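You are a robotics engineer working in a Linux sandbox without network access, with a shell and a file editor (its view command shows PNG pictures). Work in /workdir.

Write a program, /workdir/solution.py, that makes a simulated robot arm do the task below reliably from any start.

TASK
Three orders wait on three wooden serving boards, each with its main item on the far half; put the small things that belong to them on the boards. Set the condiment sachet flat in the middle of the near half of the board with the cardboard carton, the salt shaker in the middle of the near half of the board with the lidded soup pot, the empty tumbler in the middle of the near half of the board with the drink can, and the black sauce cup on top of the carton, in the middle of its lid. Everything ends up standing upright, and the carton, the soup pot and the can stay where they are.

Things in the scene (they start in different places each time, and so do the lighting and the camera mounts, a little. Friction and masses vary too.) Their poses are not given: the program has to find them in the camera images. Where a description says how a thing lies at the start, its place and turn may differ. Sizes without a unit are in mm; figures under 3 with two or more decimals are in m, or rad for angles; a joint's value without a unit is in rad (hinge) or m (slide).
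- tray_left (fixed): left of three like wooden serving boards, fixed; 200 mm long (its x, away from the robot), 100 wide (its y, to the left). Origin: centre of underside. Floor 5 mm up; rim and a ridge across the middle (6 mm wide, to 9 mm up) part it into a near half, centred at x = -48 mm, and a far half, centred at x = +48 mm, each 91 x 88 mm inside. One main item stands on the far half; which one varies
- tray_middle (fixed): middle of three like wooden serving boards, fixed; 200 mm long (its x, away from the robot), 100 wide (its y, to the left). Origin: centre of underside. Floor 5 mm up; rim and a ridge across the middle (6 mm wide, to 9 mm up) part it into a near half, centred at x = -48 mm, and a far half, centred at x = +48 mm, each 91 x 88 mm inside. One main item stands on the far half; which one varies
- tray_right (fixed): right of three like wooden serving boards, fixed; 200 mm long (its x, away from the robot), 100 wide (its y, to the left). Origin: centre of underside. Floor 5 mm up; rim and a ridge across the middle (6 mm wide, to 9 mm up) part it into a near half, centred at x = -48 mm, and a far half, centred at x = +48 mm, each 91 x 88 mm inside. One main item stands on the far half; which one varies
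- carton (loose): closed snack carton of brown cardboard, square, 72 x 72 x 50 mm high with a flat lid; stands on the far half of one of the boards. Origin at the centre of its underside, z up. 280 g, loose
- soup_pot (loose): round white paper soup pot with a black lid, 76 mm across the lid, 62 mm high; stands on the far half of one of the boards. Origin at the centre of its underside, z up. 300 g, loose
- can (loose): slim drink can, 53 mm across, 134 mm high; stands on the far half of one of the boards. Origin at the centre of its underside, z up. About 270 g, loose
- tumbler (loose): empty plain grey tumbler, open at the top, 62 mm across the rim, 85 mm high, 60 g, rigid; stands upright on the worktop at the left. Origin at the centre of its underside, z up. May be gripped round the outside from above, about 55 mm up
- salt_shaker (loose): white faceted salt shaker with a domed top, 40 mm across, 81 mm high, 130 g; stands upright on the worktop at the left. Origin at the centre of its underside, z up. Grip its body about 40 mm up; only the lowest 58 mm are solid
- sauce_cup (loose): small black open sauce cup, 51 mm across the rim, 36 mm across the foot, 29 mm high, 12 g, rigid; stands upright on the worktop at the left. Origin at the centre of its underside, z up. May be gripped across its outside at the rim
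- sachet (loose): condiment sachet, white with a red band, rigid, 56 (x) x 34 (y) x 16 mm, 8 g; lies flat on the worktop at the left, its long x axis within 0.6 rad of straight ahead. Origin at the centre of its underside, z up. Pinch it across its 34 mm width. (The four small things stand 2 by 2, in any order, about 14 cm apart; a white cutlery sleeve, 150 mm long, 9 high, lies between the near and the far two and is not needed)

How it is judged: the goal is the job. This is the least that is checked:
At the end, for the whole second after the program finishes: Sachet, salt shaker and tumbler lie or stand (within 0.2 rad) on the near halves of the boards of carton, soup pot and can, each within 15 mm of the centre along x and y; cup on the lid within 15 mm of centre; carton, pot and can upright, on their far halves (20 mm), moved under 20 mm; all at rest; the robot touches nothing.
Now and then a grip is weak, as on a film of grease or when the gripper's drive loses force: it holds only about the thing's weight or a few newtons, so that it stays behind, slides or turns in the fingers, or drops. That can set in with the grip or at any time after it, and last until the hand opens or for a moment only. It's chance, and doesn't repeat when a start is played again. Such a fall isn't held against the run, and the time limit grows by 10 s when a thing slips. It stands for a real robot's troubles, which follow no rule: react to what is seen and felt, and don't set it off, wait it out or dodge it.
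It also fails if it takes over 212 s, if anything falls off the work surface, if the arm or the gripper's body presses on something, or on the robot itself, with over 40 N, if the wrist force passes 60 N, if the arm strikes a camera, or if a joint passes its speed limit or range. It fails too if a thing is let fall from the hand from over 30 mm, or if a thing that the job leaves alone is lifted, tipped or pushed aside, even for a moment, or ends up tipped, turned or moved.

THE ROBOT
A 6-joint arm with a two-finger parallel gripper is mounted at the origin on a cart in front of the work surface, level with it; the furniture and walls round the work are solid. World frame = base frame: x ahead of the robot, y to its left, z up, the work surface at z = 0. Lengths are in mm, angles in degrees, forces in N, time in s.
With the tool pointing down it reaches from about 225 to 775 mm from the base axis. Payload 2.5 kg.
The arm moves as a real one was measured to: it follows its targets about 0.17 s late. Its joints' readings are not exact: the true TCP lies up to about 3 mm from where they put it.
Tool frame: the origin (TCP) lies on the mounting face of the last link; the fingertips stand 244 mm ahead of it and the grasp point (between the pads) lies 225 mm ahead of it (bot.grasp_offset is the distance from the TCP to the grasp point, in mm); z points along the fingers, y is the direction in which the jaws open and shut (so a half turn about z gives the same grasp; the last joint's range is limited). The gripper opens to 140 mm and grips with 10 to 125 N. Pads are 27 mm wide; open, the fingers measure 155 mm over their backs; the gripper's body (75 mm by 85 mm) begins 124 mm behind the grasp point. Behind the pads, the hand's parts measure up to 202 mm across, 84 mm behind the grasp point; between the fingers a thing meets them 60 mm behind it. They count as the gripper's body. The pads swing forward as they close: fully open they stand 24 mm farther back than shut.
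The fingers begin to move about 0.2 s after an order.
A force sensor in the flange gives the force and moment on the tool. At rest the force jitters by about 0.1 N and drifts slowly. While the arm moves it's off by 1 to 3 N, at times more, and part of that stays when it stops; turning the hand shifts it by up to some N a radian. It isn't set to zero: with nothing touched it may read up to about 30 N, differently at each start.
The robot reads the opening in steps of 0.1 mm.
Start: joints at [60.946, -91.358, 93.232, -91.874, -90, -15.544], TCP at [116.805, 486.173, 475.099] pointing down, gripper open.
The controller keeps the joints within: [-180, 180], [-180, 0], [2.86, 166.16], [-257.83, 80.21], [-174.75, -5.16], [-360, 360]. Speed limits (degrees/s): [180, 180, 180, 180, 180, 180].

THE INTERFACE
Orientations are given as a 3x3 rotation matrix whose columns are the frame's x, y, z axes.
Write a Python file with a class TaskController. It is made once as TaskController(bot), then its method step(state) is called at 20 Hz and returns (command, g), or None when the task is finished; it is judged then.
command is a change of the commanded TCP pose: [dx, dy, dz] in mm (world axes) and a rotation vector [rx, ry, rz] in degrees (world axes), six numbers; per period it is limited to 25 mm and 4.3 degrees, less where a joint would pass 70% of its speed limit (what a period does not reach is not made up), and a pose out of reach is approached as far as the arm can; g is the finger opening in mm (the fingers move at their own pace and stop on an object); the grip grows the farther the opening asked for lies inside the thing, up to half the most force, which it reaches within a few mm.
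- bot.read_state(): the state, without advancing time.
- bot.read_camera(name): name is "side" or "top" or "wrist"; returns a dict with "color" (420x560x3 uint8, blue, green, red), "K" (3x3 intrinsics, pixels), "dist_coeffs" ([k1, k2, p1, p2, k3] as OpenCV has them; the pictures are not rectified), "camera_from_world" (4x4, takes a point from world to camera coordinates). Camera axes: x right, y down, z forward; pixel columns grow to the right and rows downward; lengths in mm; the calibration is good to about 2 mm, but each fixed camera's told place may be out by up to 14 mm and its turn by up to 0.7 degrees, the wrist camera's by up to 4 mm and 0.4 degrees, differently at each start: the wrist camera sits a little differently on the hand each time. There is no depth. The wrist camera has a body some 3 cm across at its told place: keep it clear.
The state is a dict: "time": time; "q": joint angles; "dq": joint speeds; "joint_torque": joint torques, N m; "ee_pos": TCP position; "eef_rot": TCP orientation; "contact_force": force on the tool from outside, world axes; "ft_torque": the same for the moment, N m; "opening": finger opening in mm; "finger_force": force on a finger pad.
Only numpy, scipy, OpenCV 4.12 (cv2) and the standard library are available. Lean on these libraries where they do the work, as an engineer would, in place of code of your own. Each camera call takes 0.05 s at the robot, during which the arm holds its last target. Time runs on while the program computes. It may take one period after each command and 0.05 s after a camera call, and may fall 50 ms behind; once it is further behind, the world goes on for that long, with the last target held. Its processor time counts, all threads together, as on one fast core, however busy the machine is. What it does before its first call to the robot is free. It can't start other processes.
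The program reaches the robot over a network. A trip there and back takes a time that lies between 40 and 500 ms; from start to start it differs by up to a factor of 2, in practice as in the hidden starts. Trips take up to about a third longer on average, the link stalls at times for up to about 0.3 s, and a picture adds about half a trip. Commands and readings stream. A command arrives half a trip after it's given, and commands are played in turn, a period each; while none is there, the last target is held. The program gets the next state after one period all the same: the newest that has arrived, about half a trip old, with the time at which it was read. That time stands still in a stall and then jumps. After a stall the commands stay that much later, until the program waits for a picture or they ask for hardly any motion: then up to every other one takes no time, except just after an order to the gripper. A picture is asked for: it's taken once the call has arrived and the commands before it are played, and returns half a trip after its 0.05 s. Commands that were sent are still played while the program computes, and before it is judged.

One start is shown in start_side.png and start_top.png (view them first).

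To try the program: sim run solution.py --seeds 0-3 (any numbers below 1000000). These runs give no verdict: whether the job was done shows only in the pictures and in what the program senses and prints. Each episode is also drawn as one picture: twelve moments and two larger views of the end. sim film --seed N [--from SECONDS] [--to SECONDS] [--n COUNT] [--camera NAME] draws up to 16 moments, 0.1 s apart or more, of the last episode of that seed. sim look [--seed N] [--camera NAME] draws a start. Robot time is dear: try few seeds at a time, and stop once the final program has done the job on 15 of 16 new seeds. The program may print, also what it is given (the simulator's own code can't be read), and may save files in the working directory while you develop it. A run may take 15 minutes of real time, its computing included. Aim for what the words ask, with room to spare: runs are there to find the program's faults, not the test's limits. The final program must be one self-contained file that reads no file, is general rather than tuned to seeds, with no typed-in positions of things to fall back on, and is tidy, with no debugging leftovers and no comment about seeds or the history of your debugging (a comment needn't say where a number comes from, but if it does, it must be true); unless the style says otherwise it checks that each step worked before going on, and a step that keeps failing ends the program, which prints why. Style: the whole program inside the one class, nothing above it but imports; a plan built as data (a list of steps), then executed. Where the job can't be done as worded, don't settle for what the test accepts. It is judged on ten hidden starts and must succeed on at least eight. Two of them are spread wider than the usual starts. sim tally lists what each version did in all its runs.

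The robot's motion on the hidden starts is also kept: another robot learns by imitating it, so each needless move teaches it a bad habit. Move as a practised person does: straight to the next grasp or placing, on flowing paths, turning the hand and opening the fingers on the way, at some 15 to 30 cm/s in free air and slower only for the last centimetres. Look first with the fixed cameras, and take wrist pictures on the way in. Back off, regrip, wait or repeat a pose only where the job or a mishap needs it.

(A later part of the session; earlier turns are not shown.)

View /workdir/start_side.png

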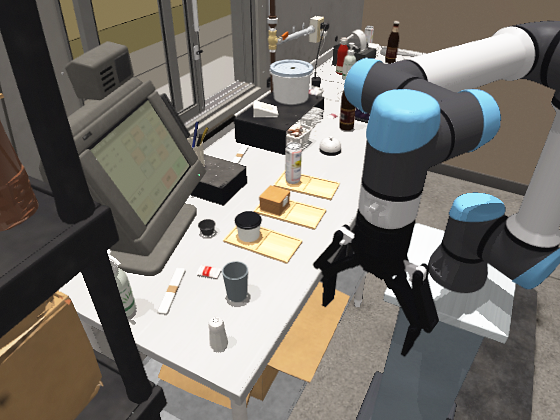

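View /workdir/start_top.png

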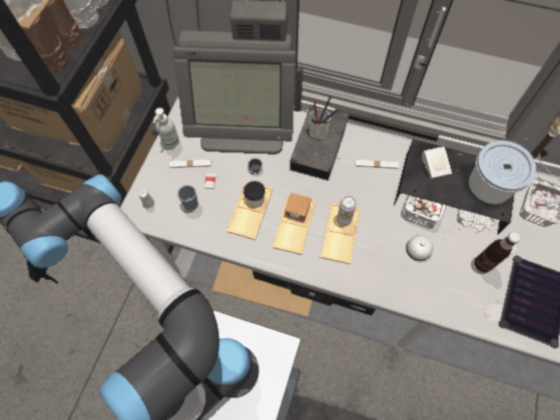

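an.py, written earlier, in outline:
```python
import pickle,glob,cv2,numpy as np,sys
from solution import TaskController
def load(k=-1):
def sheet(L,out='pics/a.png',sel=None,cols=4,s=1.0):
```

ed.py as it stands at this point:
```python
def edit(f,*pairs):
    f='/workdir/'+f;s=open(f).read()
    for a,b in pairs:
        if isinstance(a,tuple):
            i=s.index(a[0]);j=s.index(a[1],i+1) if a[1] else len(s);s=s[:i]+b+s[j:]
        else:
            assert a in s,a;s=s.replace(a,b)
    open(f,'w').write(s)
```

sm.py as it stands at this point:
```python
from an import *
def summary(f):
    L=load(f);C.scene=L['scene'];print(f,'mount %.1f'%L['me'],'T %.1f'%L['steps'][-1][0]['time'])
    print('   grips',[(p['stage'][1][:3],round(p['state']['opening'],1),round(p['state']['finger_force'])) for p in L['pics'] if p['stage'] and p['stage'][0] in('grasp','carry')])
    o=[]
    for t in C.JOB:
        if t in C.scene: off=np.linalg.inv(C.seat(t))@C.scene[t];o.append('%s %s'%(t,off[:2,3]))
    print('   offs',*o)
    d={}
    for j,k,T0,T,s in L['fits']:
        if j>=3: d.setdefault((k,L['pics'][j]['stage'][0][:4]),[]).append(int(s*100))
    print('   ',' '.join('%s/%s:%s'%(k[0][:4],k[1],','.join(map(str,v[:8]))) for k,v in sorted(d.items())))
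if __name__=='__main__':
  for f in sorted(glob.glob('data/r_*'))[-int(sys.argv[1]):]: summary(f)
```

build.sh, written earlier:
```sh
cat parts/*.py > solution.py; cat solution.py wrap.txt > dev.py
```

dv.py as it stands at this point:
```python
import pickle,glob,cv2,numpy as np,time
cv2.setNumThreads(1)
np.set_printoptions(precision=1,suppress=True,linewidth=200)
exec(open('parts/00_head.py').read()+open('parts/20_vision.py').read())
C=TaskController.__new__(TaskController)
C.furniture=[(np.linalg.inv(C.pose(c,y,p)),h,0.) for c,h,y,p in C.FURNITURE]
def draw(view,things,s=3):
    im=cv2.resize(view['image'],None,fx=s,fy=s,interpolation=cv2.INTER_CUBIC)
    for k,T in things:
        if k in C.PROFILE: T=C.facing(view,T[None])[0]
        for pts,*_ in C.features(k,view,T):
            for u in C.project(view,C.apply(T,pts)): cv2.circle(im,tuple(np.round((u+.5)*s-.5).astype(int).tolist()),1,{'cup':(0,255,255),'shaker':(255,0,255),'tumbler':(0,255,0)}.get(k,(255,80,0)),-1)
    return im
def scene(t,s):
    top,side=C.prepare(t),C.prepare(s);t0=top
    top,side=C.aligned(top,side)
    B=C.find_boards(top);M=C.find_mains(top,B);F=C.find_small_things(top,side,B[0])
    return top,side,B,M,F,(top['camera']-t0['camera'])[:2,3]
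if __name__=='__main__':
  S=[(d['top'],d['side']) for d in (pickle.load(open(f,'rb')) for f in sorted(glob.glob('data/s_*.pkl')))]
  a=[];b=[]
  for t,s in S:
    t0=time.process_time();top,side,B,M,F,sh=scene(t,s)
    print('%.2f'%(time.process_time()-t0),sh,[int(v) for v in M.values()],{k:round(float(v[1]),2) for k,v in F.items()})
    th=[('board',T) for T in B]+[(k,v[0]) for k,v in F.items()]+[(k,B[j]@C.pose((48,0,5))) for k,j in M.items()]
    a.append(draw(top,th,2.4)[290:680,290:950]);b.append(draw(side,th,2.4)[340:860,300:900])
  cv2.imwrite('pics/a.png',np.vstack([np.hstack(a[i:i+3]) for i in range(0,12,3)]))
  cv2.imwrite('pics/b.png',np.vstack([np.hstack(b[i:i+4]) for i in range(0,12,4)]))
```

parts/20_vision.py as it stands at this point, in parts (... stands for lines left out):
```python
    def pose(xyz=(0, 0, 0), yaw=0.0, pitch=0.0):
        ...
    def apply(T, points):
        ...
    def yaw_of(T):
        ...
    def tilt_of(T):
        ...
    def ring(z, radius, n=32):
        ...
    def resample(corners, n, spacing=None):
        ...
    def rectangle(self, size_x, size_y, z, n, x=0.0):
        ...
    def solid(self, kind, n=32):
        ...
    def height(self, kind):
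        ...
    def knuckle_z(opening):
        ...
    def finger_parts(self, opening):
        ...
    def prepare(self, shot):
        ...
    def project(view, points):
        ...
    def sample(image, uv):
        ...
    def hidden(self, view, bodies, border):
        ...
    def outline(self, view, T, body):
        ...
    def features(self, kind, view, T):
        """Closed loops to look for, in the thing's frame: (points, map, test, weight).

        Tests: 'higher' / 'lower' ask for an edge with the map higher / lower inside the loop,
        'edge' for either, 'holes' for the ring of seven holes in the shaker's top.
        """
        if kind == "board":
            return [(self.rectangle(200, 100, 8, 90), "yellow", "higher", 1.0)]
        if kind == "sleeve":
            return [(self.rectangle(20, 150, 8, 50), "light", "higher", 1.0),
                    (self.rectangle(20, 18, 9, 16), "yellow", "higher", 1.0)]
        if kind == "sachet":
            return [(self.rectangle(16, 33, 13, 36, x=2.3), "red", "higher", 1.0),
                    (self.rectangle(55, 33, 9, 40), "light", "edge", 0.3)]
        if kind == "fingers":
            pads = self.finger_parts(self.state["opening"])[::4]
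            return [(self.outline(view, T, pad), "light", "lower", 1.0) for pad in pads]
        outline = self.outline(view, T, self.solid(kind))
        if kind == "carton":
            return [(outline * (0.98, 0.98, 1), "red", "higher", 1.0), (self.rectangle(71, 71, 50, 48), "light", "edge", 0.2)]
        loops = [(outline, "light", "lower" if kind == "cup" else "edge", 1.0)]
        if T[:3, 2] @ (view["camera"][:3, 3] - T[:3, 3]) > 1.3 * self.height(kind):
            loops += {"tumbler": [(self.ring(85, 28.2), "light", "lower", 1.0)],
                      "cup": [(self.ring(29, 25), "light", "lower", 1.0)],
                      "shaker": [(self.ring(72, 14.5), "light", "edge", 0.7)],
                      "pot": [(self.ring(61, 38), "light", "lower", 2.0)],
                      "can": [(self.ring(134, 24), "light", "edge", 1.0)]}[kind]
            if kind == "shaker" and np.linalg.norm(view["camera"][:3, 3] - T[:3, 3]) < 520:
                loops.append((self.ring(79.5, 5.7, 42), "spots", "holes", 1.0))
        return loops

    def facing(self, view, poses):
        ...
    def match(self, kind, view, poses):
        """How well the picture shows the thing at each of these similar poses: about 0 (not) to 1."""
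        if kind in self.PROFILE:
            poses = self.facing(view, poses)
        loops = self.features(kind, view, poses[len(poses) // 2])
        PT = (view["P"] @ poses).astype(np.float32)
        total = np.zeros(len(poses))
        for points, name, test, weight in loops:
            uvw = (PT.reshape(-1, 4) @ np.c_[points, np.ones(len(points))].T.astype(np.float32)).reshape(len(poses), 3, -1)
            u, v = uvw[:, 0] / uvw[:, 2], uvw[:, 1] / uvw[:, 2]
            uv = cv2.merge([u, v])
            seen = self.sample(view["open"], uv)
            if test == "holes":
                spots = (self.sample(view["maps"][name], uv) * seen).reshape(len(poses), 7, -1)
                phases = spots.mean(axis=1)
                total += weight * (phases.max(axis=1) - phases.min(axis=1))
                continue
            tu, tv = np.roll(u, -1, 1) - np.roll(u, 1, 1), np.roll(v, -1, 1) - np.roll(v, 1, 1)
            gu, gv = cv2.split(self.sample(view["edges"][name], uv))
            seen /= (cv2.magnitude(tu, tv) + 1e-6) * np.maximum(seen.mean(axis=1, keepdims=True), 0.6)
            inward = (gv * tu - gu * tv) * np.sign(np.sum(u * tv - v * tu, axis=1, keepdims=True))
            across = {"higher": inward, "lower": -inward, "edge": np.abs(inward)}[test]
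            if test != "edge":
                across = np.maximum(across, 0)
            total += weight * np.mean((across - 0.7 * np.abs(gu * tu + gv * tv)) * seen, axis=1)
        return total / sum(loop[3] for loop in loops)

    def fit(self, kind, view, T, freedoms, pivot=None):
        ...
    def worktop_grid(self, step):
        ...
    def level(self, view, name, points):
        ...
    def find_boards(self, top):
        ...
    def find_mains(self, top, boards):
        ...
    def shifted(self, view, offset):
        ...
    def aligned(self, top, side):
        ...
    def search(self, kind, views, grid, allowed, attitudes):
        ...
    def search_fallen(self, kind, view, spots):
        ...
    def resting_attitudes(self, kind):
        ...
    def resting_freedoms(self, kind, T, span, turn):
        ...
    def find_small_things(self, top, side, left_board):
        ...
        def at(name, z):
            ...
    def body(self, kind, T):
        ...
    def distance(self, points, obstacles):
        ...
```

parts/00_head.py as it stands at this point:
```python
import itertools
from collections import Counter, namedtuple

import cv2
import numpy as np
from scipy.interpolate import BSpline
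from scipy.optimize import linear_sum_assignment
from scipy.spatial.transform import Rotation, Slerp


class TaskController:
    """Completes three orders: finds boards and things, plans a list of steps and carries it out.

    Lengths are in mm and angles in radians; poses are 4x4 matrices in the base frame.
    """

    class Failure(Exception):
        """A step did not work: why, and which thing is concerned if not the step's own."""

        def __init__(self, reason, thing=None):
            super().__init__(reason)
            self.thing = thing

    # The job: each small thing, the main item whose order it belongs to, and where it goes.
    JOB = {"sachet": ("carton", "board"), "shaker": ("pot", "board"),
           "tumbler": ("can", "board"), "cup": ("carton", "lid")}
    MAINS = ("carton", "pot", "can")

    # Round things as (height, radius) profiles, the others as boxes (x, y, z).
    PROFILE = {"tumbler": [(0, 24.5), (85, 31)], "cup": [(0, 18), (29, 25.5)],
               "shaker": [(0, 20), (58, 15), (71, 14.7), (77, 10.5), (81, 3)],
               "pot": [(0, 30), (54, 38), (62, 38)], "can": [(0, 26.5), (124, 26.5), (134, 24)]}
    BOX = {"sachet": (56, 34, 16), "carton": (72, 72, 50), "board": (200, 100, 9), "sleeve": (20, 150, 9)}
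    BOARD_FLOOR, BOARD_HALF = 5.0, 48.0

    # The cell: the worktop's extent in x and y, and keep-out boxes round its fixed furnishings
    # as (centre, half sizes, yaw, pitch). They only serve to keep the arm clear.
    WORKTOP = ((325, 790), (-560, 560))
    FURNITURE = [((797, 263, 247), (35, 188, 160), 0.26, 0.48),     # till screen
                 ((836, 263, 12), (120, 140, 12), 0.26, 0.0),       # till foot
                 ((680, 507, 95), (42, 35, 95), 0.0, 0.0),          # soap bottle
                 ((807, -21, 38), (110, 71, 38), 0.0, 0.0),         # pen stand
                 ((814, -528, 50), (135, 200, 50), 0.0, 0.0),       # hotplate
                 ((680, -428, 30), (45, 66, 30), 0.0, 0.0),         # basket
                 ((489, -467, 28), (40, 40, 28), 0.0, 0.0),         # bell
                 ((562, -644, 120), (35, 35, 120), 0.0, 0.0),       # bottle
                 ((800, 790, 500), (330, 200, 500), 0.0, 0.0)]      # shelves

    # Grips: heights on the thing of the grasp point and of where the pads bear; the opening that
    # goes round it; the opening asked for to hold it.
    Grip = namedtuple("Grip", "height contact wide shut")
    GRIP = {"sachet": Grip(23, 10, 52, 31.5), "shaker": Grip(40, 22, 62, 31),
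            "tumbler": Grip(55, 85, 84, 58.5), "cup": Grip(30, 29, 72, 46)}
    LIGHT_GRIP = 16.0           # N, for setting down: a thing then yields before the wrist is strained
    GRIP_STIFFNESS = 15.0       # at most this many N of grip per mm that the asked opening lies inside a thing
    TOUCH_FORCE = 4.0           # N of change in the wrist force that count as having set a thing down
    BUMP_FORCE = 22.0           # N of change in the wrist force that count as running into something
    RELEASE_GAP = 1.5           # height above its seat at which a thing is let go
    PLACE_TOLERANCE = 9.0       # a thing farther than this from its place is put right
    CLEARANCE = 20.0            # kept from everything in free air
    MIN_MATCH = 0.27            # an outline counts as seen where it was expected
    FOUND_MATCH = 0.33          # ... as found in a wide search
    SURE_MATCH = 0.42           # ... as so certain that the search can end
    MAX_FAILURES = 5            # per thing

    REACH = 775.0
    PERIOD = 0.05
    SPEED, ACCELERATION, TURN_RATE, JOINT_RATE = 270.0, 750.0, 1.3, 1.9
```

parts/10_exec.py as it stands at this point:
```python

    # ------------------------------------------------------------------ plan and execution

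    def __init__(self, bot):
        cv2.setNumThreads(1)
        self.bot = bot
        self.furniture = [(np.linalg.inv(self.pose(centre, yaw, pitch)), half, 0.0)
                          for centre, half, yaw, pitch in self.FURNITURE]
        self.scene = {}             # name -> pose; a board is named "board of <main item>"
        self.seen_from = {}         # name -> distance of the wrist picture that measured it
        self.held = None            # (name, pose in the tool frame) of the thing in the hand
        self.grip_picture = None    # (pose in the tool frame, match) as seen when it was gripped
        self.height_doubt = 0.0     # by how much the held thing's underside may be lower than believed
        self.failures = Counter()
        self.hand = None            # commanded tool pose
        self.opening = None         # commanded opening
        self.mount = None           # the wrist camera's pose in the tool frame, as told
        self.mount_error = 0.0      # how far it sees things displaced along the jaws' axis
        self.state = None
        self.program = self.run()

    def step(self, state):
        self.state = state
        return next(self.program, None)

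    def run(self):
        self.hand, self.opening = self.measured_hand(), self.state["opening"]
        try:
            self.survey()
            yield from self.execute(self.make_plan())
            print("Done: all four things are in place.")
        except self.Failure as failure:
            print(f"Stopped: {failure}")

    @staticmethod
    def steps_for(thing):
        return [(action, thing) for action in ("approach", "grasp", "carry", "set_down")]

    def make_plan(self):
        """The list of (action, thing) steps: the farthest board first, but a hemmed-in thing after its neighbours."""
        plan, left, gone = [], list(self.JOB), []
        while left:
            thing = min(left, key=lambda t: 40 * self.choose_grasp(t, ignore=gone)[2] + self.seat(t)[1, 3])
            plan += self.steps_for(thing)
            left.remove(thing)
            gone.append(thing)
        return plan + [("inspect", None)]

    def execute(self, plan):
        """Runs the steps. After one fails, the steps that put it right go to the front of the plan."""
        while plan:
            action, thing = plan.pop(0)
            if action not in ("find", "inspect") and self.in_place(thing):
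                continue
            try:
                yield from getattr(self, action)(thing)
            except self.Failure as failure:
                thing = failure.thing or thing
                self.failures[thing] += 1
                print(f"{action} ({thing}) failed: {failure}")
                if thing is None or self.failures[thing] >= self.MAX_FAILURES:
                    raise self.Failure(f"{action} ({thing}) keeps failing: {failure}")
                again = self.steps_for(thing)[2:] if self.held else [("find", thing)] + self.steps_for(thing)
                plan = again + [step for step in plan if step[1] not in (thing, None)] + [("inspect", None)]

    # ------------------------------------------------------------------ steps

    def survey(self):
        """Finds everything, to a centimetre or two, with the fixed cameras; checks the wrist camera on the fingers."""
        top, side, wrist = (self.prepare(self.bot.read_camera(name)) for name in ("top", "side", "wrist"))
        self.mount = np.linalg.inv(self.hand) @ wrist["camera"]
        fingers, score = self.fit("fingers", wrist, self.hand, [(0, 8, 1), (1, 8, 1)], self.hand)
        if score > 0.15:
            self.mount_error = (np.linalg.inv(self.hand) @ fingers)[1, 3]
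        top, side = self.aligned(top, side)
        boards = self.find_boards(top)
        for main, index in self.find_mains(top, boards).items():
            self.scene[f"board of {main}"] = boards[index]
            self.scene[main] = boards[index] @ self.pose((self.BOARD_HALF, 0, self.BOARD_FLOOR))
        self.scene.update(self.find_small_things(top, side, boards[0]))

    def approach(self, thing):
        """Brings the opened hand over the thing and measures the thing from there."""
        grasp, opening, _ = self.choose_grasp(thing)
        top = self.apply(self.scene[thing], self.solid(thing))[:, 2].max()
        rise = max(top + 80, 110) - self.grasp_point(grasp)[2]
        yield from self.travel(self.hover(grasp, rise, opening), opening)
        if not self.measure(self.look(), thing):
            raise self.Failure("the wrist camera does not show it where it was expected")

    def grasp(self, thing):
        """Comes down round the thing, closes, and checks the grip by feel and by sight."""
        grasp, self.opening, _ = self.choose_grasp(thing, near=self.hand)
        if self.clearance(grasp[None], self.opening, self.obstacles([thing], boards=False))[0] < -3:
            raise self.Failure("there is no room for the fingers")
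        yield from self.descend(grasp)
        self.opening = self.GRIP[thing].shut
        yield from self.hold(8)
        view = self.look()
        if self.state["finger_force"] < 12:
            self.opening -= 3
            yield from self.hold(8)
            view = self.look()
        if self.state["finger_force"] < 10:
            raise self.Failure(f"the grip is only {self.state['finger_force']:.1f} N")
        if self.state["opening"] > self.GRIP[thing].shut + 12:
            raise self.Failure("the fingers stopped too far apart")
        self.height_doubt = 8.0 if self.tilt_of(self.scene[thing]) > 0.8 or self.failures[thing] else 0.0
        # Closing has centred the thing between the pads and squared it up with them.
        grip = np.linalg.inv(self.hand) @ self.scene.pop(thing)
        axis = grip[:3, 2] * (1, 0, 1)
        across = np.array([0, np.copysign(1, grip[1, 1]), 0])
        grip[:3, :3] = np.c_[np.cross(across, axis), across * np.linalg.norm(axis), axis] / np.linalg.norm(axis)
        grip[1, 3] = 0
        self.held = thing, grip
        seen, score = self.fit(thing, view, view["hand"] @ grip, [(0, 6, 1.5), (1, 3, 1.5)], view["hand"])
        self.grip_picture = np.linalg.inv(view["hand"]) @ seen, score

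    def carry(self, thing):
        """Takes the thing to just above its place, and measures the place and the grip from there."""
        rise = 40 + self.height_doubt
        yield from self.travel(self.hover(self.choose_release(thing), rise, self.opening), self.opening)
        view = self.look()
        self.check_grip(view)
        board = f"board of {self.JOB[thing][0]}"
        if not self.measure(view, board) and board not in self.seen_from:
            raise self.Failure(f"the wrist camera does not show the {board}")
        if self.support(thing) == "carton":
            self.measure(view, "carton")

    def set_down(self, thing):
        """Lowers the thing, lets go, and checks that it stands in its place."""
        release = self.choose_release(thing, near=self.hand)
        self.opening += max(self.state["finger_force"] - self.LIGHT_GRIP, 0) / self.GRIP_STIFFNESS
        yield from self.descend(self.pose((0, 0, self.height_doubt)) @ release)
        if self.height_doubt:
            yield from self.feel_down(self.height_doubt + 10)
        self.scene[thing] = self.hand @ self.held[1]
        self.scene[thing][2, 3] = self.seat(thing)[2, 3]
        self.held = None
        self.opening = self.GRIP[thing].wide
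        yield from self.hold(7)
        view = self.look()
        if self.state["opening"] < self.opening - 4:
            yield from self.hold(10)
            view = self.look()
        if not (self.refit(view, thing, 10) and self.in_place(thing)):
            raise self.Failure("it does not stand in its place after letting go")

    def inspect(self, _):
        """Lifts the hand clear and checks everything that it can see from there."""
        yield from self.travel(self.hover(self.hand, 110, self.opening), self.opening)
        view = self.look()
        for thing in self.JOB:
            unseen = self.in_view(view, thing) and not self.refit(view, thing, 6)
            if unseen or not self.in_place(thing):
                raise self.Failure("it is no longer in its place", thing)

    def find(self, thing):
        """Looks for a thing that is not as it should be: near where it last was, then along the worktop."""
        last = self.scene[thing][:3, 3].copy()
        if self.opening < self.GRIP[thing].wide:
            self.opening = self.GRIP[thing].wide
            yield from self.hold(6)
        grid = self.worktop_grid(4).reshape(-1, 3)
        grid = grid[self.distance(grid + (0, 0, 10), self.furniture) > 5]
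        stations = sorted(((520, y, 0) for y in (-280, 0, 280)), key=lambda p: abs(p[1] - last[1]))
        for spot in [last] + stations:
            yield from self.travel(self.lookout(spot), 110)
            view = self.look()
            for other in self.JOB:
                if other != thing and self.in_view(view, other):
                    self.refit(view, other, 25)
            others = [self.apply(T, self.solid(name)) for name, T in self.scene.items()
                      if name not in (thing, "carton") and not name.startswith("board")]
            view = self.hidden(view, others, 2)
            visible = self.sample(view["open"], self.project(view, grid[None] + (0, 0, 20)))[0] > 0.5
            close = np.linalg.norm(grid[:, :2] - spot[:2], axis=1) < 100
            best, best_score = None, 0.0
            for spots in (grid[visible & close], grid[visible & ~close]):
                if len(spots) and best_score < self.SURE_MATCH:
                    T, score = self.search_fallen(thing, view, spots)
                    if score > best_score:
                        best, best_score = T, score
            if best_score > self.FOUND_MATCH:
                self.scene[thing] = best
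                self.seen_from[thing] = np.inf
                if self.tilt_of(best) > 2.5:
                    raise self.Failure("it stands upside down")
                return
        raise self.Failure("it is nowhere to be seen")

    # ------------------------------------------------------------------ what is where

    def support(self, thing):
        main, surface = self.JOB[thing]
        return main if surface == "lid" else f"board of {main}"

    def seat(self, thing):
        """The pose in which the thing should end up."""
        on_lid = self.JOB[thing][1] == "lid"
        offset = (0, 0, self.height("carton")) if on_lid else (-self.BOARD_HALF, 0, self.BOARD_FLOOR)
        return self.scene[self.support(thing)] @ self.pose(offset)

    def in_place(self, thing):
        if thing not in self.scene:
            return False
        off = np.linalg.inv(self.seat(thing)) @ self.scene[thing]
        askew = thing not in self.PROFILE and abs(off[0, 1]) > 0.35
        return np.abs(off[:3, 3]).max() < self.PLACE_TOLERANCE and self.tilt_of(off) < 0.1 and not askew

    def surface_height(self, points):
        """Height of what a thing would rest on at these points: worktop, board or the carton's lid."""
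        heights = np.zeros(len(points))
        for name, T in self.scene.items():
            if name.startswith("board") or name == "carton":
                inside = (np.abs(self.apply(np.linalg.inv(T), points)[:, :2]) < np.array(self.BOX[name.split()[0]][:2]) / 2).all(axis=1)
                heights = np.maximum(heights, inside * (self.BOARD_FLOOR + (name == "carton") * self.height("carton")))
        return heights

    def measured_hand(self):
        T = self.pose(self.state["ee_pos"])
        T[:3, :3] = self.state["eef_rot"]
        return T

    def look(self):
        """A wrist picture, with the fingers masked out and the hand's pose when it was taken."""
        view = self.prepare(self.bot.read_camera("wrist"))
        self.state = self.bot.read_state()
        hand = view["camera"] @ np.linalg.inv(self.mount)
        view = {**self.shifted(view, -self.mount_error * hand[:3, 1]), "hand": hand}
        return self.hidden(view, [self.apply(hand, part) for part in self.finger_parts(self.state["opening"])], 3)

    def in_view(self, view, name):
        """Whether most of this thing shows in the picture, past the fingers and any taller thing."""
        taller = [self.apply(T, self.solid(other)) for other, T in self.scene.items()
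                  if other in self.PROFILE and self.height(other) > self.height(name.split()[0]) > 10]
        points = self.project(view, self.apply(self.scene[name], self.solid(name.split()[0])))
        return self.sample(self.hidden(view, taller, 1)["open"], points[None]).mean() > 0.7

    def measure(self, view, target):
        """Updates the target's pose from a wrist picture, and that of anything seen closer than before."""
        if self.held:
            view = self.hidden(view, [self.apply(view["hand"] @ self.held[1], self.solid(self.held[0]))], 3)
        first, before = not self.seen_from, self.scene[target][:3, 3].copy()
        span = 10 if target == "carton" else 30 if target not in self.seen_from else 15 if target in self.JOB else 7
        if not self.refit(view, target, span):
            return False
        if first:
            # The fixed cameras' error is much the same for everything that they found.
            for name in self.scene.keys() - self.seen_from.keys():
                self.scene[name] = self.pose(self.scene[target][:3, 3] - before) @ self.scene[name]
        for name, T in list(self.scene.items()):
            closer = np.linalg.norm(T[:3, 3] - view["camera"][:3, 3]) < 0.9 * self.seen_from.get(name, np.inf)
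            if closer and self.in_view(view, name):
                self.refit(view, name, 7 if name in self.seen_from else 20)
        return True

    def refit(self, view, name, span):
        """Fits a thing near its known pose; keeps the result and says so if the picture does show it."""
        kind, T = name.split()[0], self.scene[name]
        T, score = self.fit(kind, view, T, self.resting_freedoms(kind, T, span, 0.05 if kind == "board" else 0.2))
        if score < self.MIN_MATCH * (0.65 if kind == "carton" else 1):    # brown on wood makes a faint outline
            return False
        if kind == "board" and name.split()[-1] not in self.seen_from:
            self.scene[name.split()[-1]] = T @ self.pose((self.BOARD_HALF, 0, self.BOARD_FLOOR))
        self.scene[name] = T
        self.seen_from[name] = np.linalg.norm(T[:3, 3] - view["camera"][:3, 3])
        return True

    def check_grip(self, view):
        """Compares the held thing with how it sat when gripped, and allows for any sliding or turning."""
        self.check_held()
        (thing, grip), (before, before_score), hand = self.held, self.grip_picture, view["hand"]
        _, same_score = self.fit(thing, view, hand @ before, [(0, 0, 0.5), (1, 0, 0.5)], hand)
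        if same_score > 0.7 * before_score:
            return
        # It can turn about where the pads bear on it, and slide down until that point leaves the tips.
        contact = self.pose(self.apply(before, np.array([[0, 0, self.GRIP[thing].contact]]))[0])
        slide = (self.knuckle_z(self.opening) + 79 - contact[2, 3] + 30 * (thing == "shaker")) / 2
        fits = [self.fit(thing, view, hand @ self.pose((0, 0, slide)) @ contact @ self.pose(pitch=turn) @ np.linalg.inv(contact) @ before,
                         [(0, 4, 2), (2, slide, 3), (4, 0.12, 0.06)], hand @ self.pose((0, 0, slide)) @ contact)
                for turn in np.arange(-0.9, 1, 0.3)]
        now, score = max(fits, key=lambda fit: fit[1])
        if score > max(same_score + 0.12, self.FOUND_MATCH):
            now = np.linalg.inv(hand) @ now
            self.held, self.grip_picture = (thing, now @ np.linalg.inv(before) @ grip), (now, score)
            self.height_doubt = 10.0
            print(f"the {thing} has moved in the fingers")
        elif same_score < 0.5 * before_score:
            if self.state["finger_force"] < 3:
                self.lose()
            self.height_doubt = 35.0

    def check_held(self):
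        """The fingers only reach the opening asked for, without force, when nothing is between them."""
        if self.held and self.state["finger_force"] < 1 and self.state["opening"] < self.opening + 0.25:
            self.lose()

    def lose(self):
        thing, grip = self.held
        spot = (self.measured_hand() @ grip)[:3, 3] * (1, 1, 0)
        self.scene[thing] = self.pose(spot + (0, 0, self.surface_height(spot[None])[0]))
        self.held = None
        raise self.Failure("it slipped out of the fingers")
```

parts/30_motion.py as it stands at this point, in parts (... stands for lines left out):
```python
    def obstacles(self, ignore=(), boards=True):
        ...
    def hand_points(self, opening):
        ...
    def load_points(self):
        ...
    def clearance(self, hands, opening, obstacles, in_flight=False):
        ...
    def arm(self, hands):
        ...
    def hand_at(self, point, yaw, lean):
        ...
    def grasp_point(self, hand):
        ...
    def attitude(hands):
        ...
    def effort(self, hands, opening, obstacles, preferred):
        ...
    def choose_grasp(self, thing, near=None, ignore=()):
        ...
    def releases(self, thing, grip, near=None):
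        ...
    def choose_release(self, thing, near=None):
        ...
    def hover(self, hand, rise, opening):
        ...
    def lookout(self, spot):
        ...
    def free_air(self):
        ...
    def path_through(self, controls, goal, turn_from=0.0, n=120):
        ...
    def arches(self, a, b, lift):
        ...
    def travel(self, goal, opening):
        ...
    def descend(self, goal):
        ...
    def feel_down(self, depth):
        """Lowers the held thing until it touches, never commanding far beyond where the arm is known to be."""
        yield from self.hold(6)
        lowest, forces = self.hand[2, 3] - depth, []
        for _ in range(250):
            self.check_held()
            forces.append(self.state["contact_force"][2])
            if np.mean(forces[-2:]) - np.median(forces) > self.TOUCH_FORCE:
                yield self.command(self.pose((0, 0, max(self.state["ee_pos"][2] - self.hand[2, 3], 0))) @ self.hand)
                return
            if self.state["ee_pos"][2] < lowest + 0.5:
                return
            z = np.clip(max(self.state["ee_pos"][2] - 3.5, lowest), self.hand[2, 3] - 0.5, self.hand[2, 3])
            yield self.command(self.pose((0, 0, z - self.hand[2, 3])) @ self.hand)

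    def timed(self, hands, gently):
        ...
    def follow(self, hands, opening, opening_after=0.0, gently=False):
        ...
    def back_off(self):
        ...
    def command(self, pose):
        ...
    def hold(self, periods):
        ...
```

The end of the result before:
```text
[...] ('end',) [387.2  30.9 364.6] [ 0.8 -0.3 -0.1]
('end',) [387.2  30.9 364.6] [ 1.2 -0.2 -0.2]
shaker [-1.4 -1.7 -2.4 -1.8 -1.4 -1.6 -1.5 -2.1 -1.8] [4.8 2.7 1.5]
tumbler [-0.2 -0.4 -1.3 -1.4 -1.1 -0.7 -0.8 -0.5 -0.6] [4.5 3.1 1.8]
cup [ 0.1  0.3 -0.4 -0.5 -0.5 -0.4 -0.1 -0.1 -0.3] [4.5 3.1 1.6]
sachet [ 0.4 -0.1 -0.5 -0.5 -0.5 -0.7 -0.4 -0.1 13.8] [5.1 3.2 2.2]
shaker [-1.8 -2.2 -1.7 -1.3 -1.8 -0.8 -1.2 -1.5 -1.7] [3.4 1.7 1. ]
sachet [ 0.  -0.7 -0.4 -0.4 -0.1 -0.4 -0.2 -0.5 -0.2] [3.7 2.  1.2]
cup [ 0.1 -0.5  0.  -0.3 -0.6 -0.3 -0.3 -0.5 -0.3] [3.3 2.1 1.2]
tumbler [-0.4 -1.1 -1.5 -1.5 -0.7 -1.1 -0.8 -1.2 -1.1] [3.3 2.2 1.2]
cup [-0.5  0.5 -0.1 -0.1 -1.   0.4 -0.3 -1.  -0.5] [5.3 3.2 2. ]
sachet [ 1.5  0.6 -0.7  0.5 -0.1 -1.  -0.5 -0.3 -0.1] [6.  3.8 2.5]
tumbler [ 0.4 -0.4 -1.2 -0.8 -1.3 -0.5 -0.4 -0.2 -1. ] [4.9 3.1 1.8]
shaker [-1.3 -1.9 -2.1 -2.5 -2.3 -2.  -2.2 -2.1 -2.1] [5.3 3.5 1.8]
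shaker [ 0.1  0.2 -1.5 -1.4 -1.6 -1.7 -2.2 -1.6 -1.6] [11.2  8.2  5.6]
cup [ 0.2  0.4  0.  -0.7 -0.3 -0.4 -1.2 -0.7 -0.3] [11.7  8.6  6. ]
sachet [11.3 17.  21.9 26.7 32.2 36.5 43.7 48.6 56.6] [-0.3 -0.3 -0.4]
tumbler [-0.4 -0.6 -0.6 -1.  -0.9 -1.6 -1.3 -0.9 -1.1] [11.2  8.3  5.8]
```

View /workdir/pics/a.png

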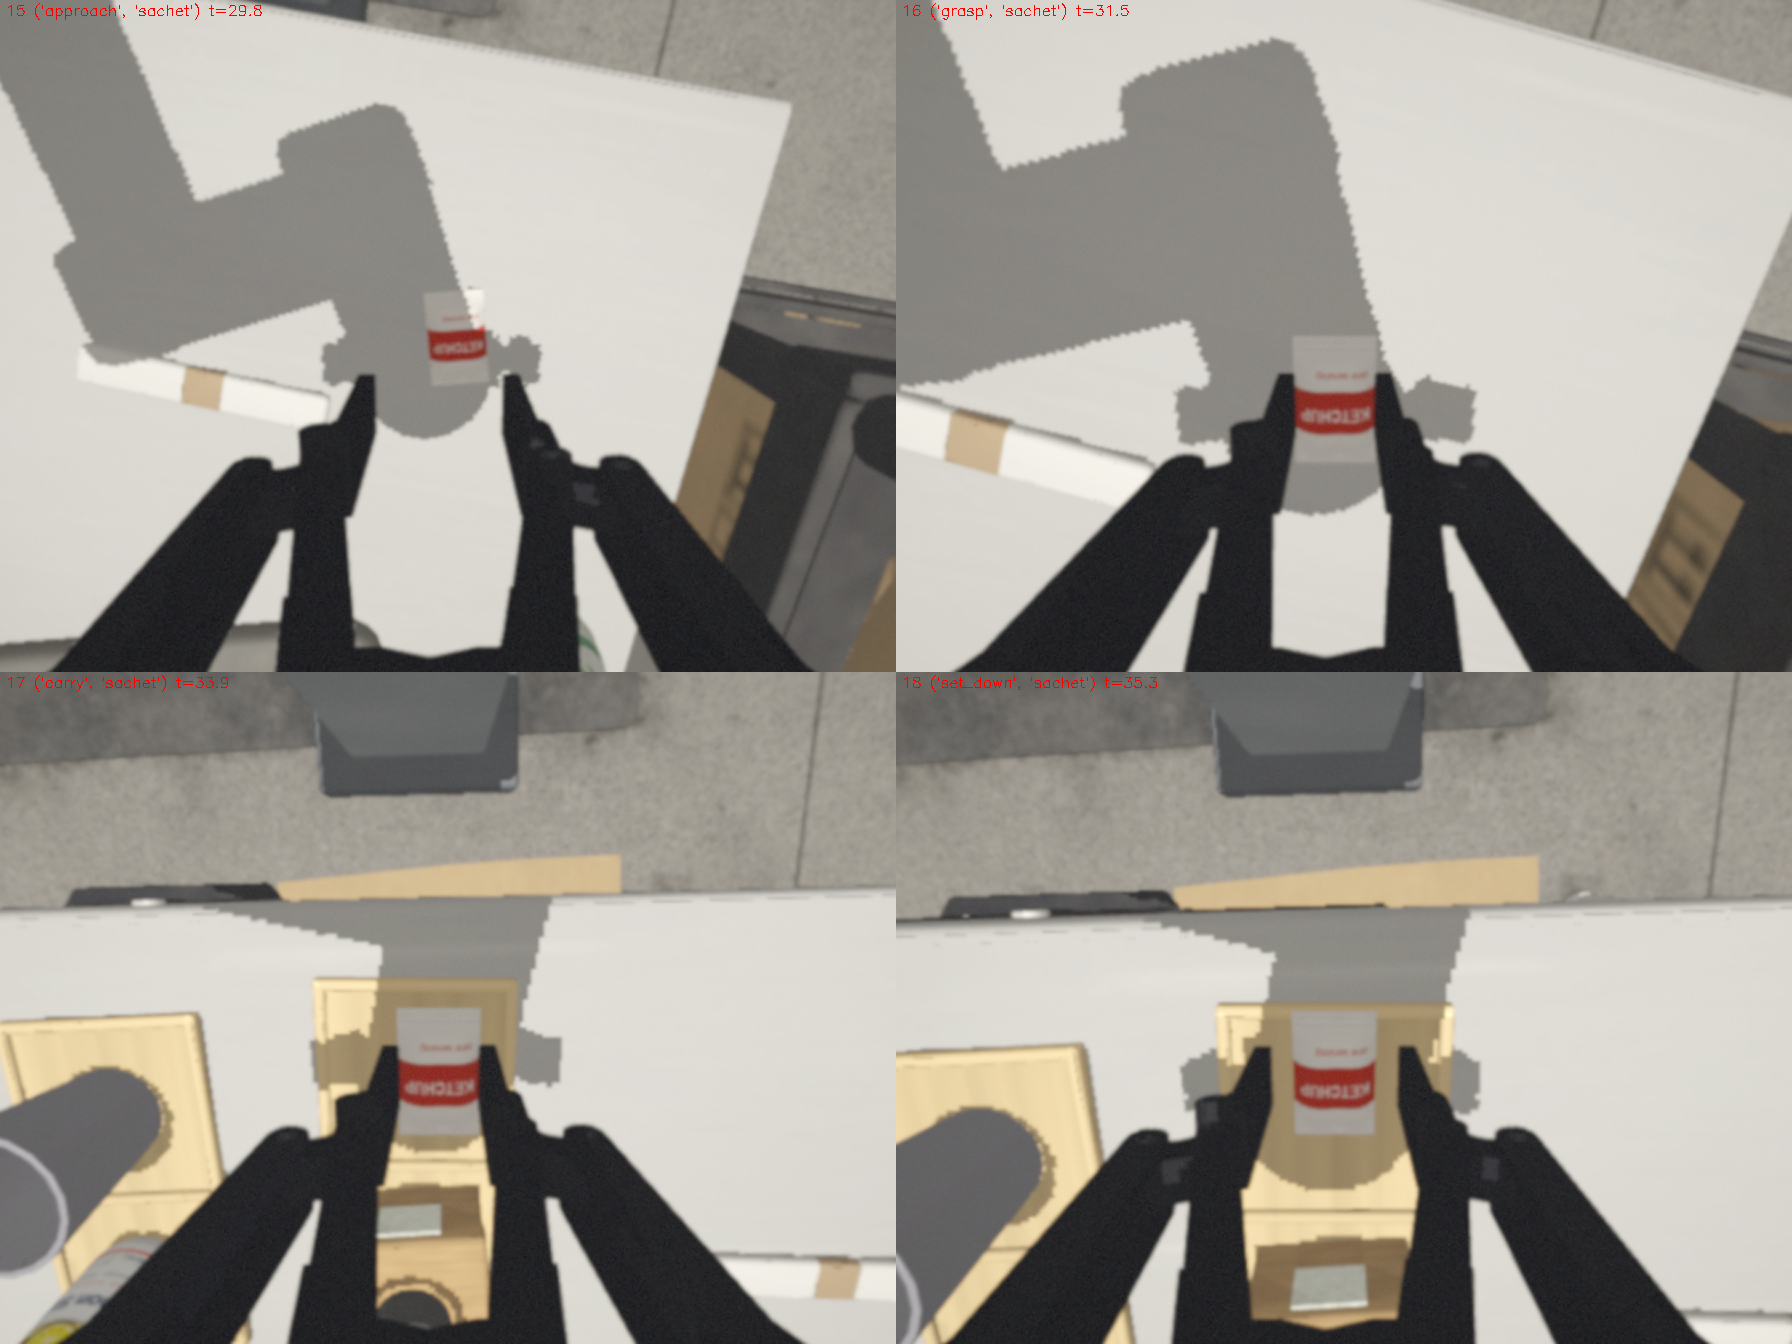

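```bash
cd /workdir; python3 -c "
from an import *
L=load('data/r_18173586727.pkl')
for j,k,T0,T,s in L['fits']:
  if k in('board','carton'): print(j,k,T0[:2,3],T[:2,3],round(s,2))
sheet(L,sel=[3,5,7,9,13,17],cols=3,s=1.2)"
```

View /workdir/pics/a.png

```text
2 board [462.   17.8] [461.5  16.3] 0.74
2 board [ 478.  -138.9] [ 477.5 -137.9] 0.68
2 board [ 487.  -297.4] [ 488.5 -296.4] 0.68
3 board [ 476.2 -125. ] [ 472.8 -124.4] 0.68
5 board [ 487.2 -283.4] [ 484.7 -286.2] 0.49
5 board [ 472.8 -124.4] [ 475.2 -126.9] 0.54
9 board [ 475.2 -126.9] [ 474.3 -126.9] 0.62
13 board [460.2  29.2] [435.2  29.2] 0.64
13 carton [483.1  27.5] [506.3  27.5] 0.26
13 carton [506.3  27.5] [511.6  27.5] 0.28
17 board [435.2  29.2] [427.   28.9] 0.21
```

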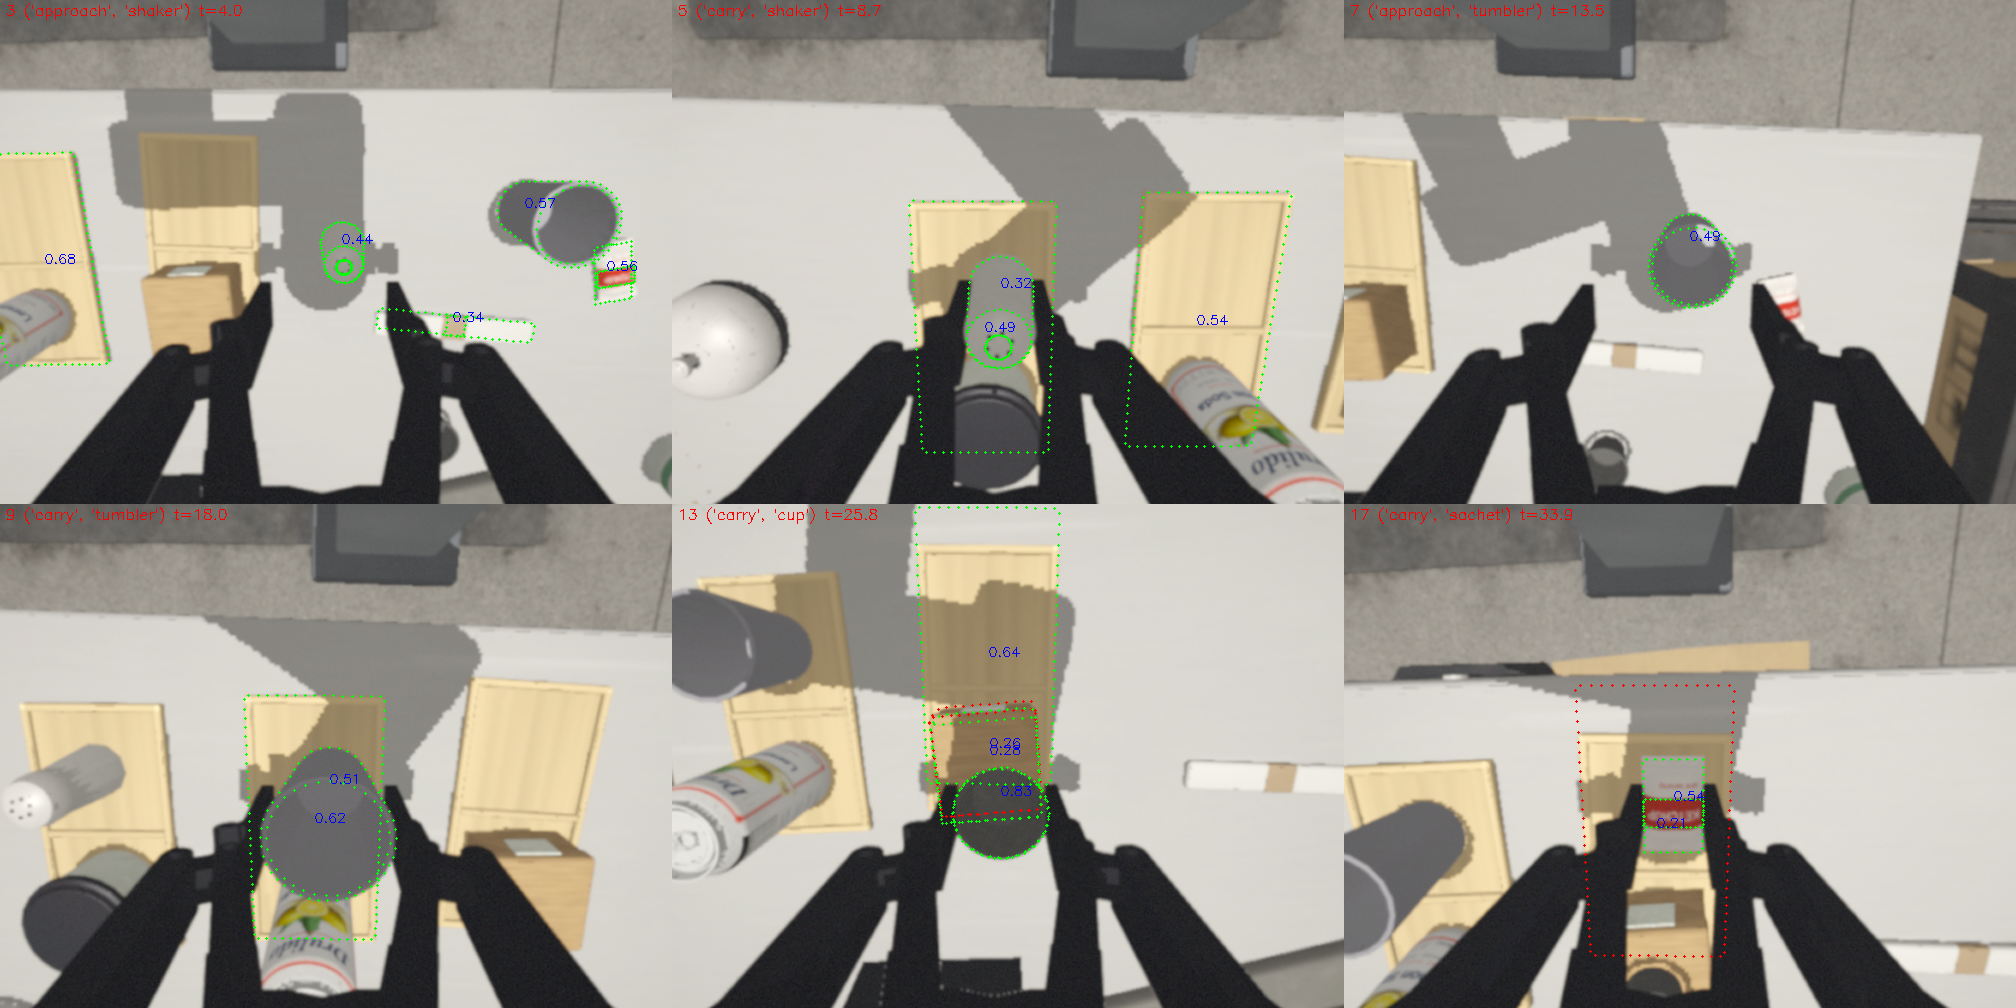

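```bash
cd /workdir; python3 - <<'E'
from ed import edit
edit('parts/20_vision.py',
("np.maximum(seen.mean(axis=1, keepdims=True), 0.6)","max(seen.mean(), 0.6)"),
('''            return [(self.rectangle(200, 100, 8, 90), "yellow", "higher", 1.0)]''','''            # The near end, which nothing hides, gets as many points as a long side; the far end few.
            corners = np.array([(100, 50, 8), (-100, 50, 8), (-100, -50, 8), (100, -50, 8.0)])
            shares = np.array([(1, 0.1), (0, 0.5), (0, -0.5), (1, -0.1)])
            return [(self.resample(corners, 96, shares), "yellow", "higher", 1.0)]'''))
edit('parts/00_head.py',(('    LIGHT_GRIP','    TOUCH_FORCE'),'    MIN_GRIP = 12.0             # N on a pad that count as a sound grip\n'),('RELEASE_GAP = 1.5','RELEASE_GAP = 2.0'))
edit('parts/10_exec.py',
(('        self.opening = self.GRIP[thing].shut\n','        # Closing has'),'''        wide, shut = self.opening, self.GRIP[thing].shut
        for _ in range(3):
            self.opening = shut
            yield from self.hold(8)
            view = self.look()
            if self.state["finger_force"] >= self.MIN_GRIP:
                break
            if self.state["opening"] < shut + 1:
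                shut -= 3                       # narrower here than expected
            else:
                print(f"weak grip on the {thing}: gripping afresh")
                self.opening = wide
                yield from self.hold(7)
        else:
            raise self.Failure("the fingers get no sound grip on it")
        if self.state["opening"] > shut + 12:
            raise self.Failure("the fingers stopped too far apart")
        self.height_doubt = 5.0 if self.tilt_of(self.scene[thing]) > 0.8 else 0.0
'''),
('''        self.opening += max(self.state["finger_force"] - self.LIGHT_GRIP, 0) / self.GRIP_STIFFNESS
''',''),
("self.feel_down(self.height_doubt + 10)","self.feel_down(self.height_doubt + 6)"),
("self.height_doubt = 10.0","self.height_doubt = 7.0"),
('''        board = f"board of {self.JOB[thing][0]}"
        if not self.measure(view, board) and board not in self.seen_from:
            raise self.Failure(f"the wrist camera does not show the {board}")
        if self.support(thing) == "carton":
            self.measure(view, "carton")
''','''        board = f"board of {self.JOB[thing][0]}"
        if not self.measure(view, board) and board not in self.seen_from:
            raise self.Failure(f"the wrist camera does not show the {board}")
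        if self.support(thing) == "carton":
            self.refit(self.past(view, thing), "carton", 10)
'''),
('''        if not (self.refit(view, thing, 10) and self.in_place(thing)):
            raise self.Failure("it does not stand in its place after letting go")
''','''        if not self.refit(view, thing, 10):
            raise self.Failure("it does not stand where it was let go")
        if self.grasp_point(self.hand)[2] < self.hand[2, 3] - 200:    # a leaning hand sees too little of the place
            self.refit(self.past(view, thing), self.support(thing), 12)
        if not self.in_place(thing):
            raise self.Failure("it stands off the middle of its place")
'''),
(('    def in_view','    def measure('),'''    def past(self, view, *names):
        """The view with these things masked out."""
        poses = {**self.scene, self.held[0]: view["hand"] @ self.held[1]} if self.held else self.scene
        return self.hidden(view, [self.apply(poses[name], self.solid(name)) for name in names], 3)

    def in_view(self, view, name):
        """Whether enough of this thing shows in the picture, past the fingers and any taller thing."""
        kind = name.split()[0]
        if kind == "board":
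            points, needed = self.rectangle(130, 110, 8, 24, x=-50), 0.85
        else:
            points, needed = self.solid(kind), 0.7
            view = self.past(view, *(other for other in self.scene.keys() & self.PROFILE.keys()
                                     if self.height(other) > self.height(kind)))
        return self.sample(view["open"], self.project(view, self.apply(self.scene[name], points))[None]).mean() > needed

'''),
('''            view = self.hidden(view, [self.apply(view["hand"] @ self.held[1], self.solid(self.held[0]))], 3)''','''            view = self.past(view, self.held[0])'''),
('''        span = 10 if target == "carton" else 30 if target not in self.seen_from else 15 if target in self.JOB else 7
        if not self.refit(view, target, span):''','''        if not self.refit(view, target, 18 if target in self.seen_from else 32):'''),
('''self.refit(view, name, 7 if name in self.seen_from else 20)''','''self.refit(view, name, 8 if name in self.seen_from else 12 if name in self.MAINS else 20)'''),
('''            others = [self.apply(T, self.solid(name)) for name, T in self.scene.items()
                      if name not in (thing, "carton") and not name.startswith("board")]
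            view = self.hidden(view, others, 2)
''','''            view = self.past(view, "pot", "can", *(other for other in self.JOB if other != thing))
'''))
edit('parts/30_motion.py',('self.state["ee_pos"][2] - 3.5, lowest), self.hand[2, 3] - 0.5','self.state["ee_pos"][2] - 1.5, lowest), self.hand[2, 3] - 0.3'),('range(250)','range(400)'))
E
cat > inject.txt <<'E'


Logged = TaskController
class TaskController(Logged):
    """Development only: opens the fingers briefly in mid-carry to exercise the recovery."""
    def step(s, st):
        r = Logged.step(s, st)
        if r is None: return r
        d = s.__dict__.setdefault('inj', dict(done=set(), n=0, left=0, rng=np.random.default_rng(time.time_ns())))
        if s.stage and s.stage[0]=='carry' and s.held and s.stage[1] in DROP and s.stage[1] not in d['done']:
            if d['n']==0: d['at']=d['rng'].integers(14,28)
            d['n']+=1
            if d['n']>=d['at']:
                d['done'].add(s.stage[1]); d['left']=5; d['n']=0; print('inject',s.stage[1],round(st['time'],1))
        else: d['n']=0
        if d['left']:
            d['left']-=1; return r[0], r[1]+14
        return r
E
cat > replay.py <<'E'
# refit boards/cartons on logged pictures with the current code
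from an import *
for f in sys.argv[1:]:
    L=load(f);C.mount=L['mount'];C.mount_error=L['me'];o=[]
    for i,p in enumerate(L['pics']):
        if not p['stage'] or p['stage'][0] not in('carry','set_down'): continue
        C.bot.read_camera=lambda n:p['shot'];C.bot.read_state=lambda:p['state'];v=C.look()
        C.scene=dict(p['scene']);C.held=p['held'];t=p['stage'][1];v=C.past(v,t)
        for n in {C.support(t),'board of '+C.JOB[t][0]}:
            k=n.split()[0];T=L['pics'][3]['scene'][n];X,s=C.fit(k,v,T,C.resting_freedoms(k,T,32 if k=='board' else 20,.05 if k=='board' else .2));o.append('%s %s %s %.2f'%(n,p['stage'][0],X[:2,3],s))
    print(*sorted(o),sep=' | ');print()
E
sh build.sh; python3 replay.py $(ls data/r_* | tail -4); (cat dev.py inject.txt; echo "DROP=('shaker','tumbler','cup','sachet')") > drop.py; sim run drop.py --seeds 4-5; python3 sm.py 2
```

```text
board of can carry [ 474.4 -127. ] 0.71 | board of can set_down [ 474.4 -127. ] 0.70 | board of carton carry [457.7  27.8] 0.60 | board of carton carry [458.4  28.1] 0.75 | board of carton set_down [457.4  27.8] 0.36 | board of carton set_down [458.4  28.4] 0.73 | board of pot carry [ 484.8 -285.7] 0.65 | board of pot set_down [ 484.8 -285.7] 0.58 | carton carry [511.6  27.6] 0.29 | carton set_down [505.7  27. ] 0.33

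board of can carry [446.7 -47.5] 0.67 | board of can set_down [447.  -47.8] 0.70 | board of carton carry [ 470.8 -200.8] 0.70 | board of carton carry [ 471.5 -199.9] 0.74 | board of carton set_down [ 470.2 -200.5] 0.59 | board of carton set_down [ 471.1 -199.9] 0.74 | board of pot carry [ 490.8 -359.6] 0.69 | board of pot set_down [ 490.8 -359.3] 0.67 | carton carry [ 509.4 -196.3] 0.36 | carton set_down [ 516.3 -195.7] 0.47

board of can carry [463.2 -40.2] 0.71 | board of can set_down [462.9 -39.9] 0.70 | board of carton carry [ 445.7 -190.6] 0.66 | board of carton carry [ 446.3 -190.3] 0.77 | board of carton set_down [ 445.4 -190.3] 0.61 | board of carton set_down [ 446.3 -189.9] 0.75 | board of pot carry [491.8 116.6] 0.71 | board of pot set_down [490.5 106.9] 0.34 | carton carry [ 489.1 -203.1] 0.29 | carton set_down [ 489.1 -202.2] 0.40

board of can carry [487.1 115.4] 0.70 | board of can set_down [486.8 115.4] 0.72 | board of carton carry [468.  -40.7] 0.69 | board of carton carry [468.9 -39.8] 0.75 | board of carton set_down [467.7 -41.1] 0.60 | board of carton set_down [468.9 -39.8] 0.74 | board of pot carry [ 445.2 -193.7] 0.65 | board of pot set_down [ 446.2 -188.1] 0.38 | carton carry [521.3 -45.2] 0.27 | carton set_down [519.8 -44.6] 0.36

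seed 4: ran (51.92 s, 5.54 s of it while the program computed)
  peaks (forces smoothed over 0.04 s; joint_speed as a share of its limit): {'wrist_N': 27.89, 'joint_speed': 0.59}
  printed:
    inject shaker 7.7
    carry (shaker) failed: it slipped out of the fingers
    grasp (shaker) failed: the fingers get no sound grip on it
    set_down (shaker) failed: it stands off the middle of its place
    approach (shaker) failed: the wrist camera does not show it where it was expected
    approach (shaker) failed: the wrist camera does not show it where it was expected
    Stopped: approach (shaker) keeps failing: the wrist camera does not show it where it was expected
    /workdir/data/r_18407463025.pkl
seed 5: ran (25.52 s, 2.68 s of it while the program computed)
  peaks (forces smoothed over 0.04 s; joint_speed as a share of its limit): {'wrist_N': 5.15, 'joint_speed': 0.5}
  printed:
    inject cup 7.1
    carry (cup) failed: it slipped out of the fingers
    grasp (cup) failed: there is no room for the fingers
    grasp (cup) failed: there is no room for the fingers
    grasp (cup) failed: there is no room for the fingers
    grasp (cup) failed: there is no room for the fingers
    Stopped: grasp (cup) keeps failing: there is no room for the fingers
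    /workdir/data/r_18374839699.pkl
seed 4 drawn, picture: /workdir/pics/film_28_4.png
seed 5 drawn, picture: /workdir/pics/film_28_5.png
2 run
data/r_18374839699.pkl mount 0.2 T 22.6
   grips [('cup', 47.1, 30)]
   offs sachet [-70.5 720.5] shaker [-10.9 175.3] tumbler [152.2 355.5] cup [-128.4  675. ]
    cup/appr:73,55,55,56,55 cup/find:70,70,29,30,27,29,24,30 cup/gras:68 sach/appr:65,71,72,72,71 sach/find:63,66,66,66 shak/find:46,45,44,44 slee/appr:40
data/r_18407463025.pkl mount -0.5 T 48.8
   grips [('sha', 32.7, 43), ('sha', 31.0, 0), ('sha', 28.0, 0), ('sha', 25.0, 0), ('sha', 32.5, 41), ('sha', 32.5, 41)]
   offs sachet [118.  417.5] shaker [309.8 296.9] tumbler [ 92.3 103.7] cup [140.4 177. ]
    boar/appr:66 boar/carr:52 can/carr:38 cart/carr:41 cup/appr:42 cup/find:55 pot/carr:38 sach/appr:66 sach/find:55 shak/appr:44,35,34,10,15 shak/carr:26 shak/find:40,37,37,23,31,36,28,35 shak/gras:52,24 shak/set_:43 slee/appr:42,3 tumb/appr:58,49 tumb/find:54,56
```

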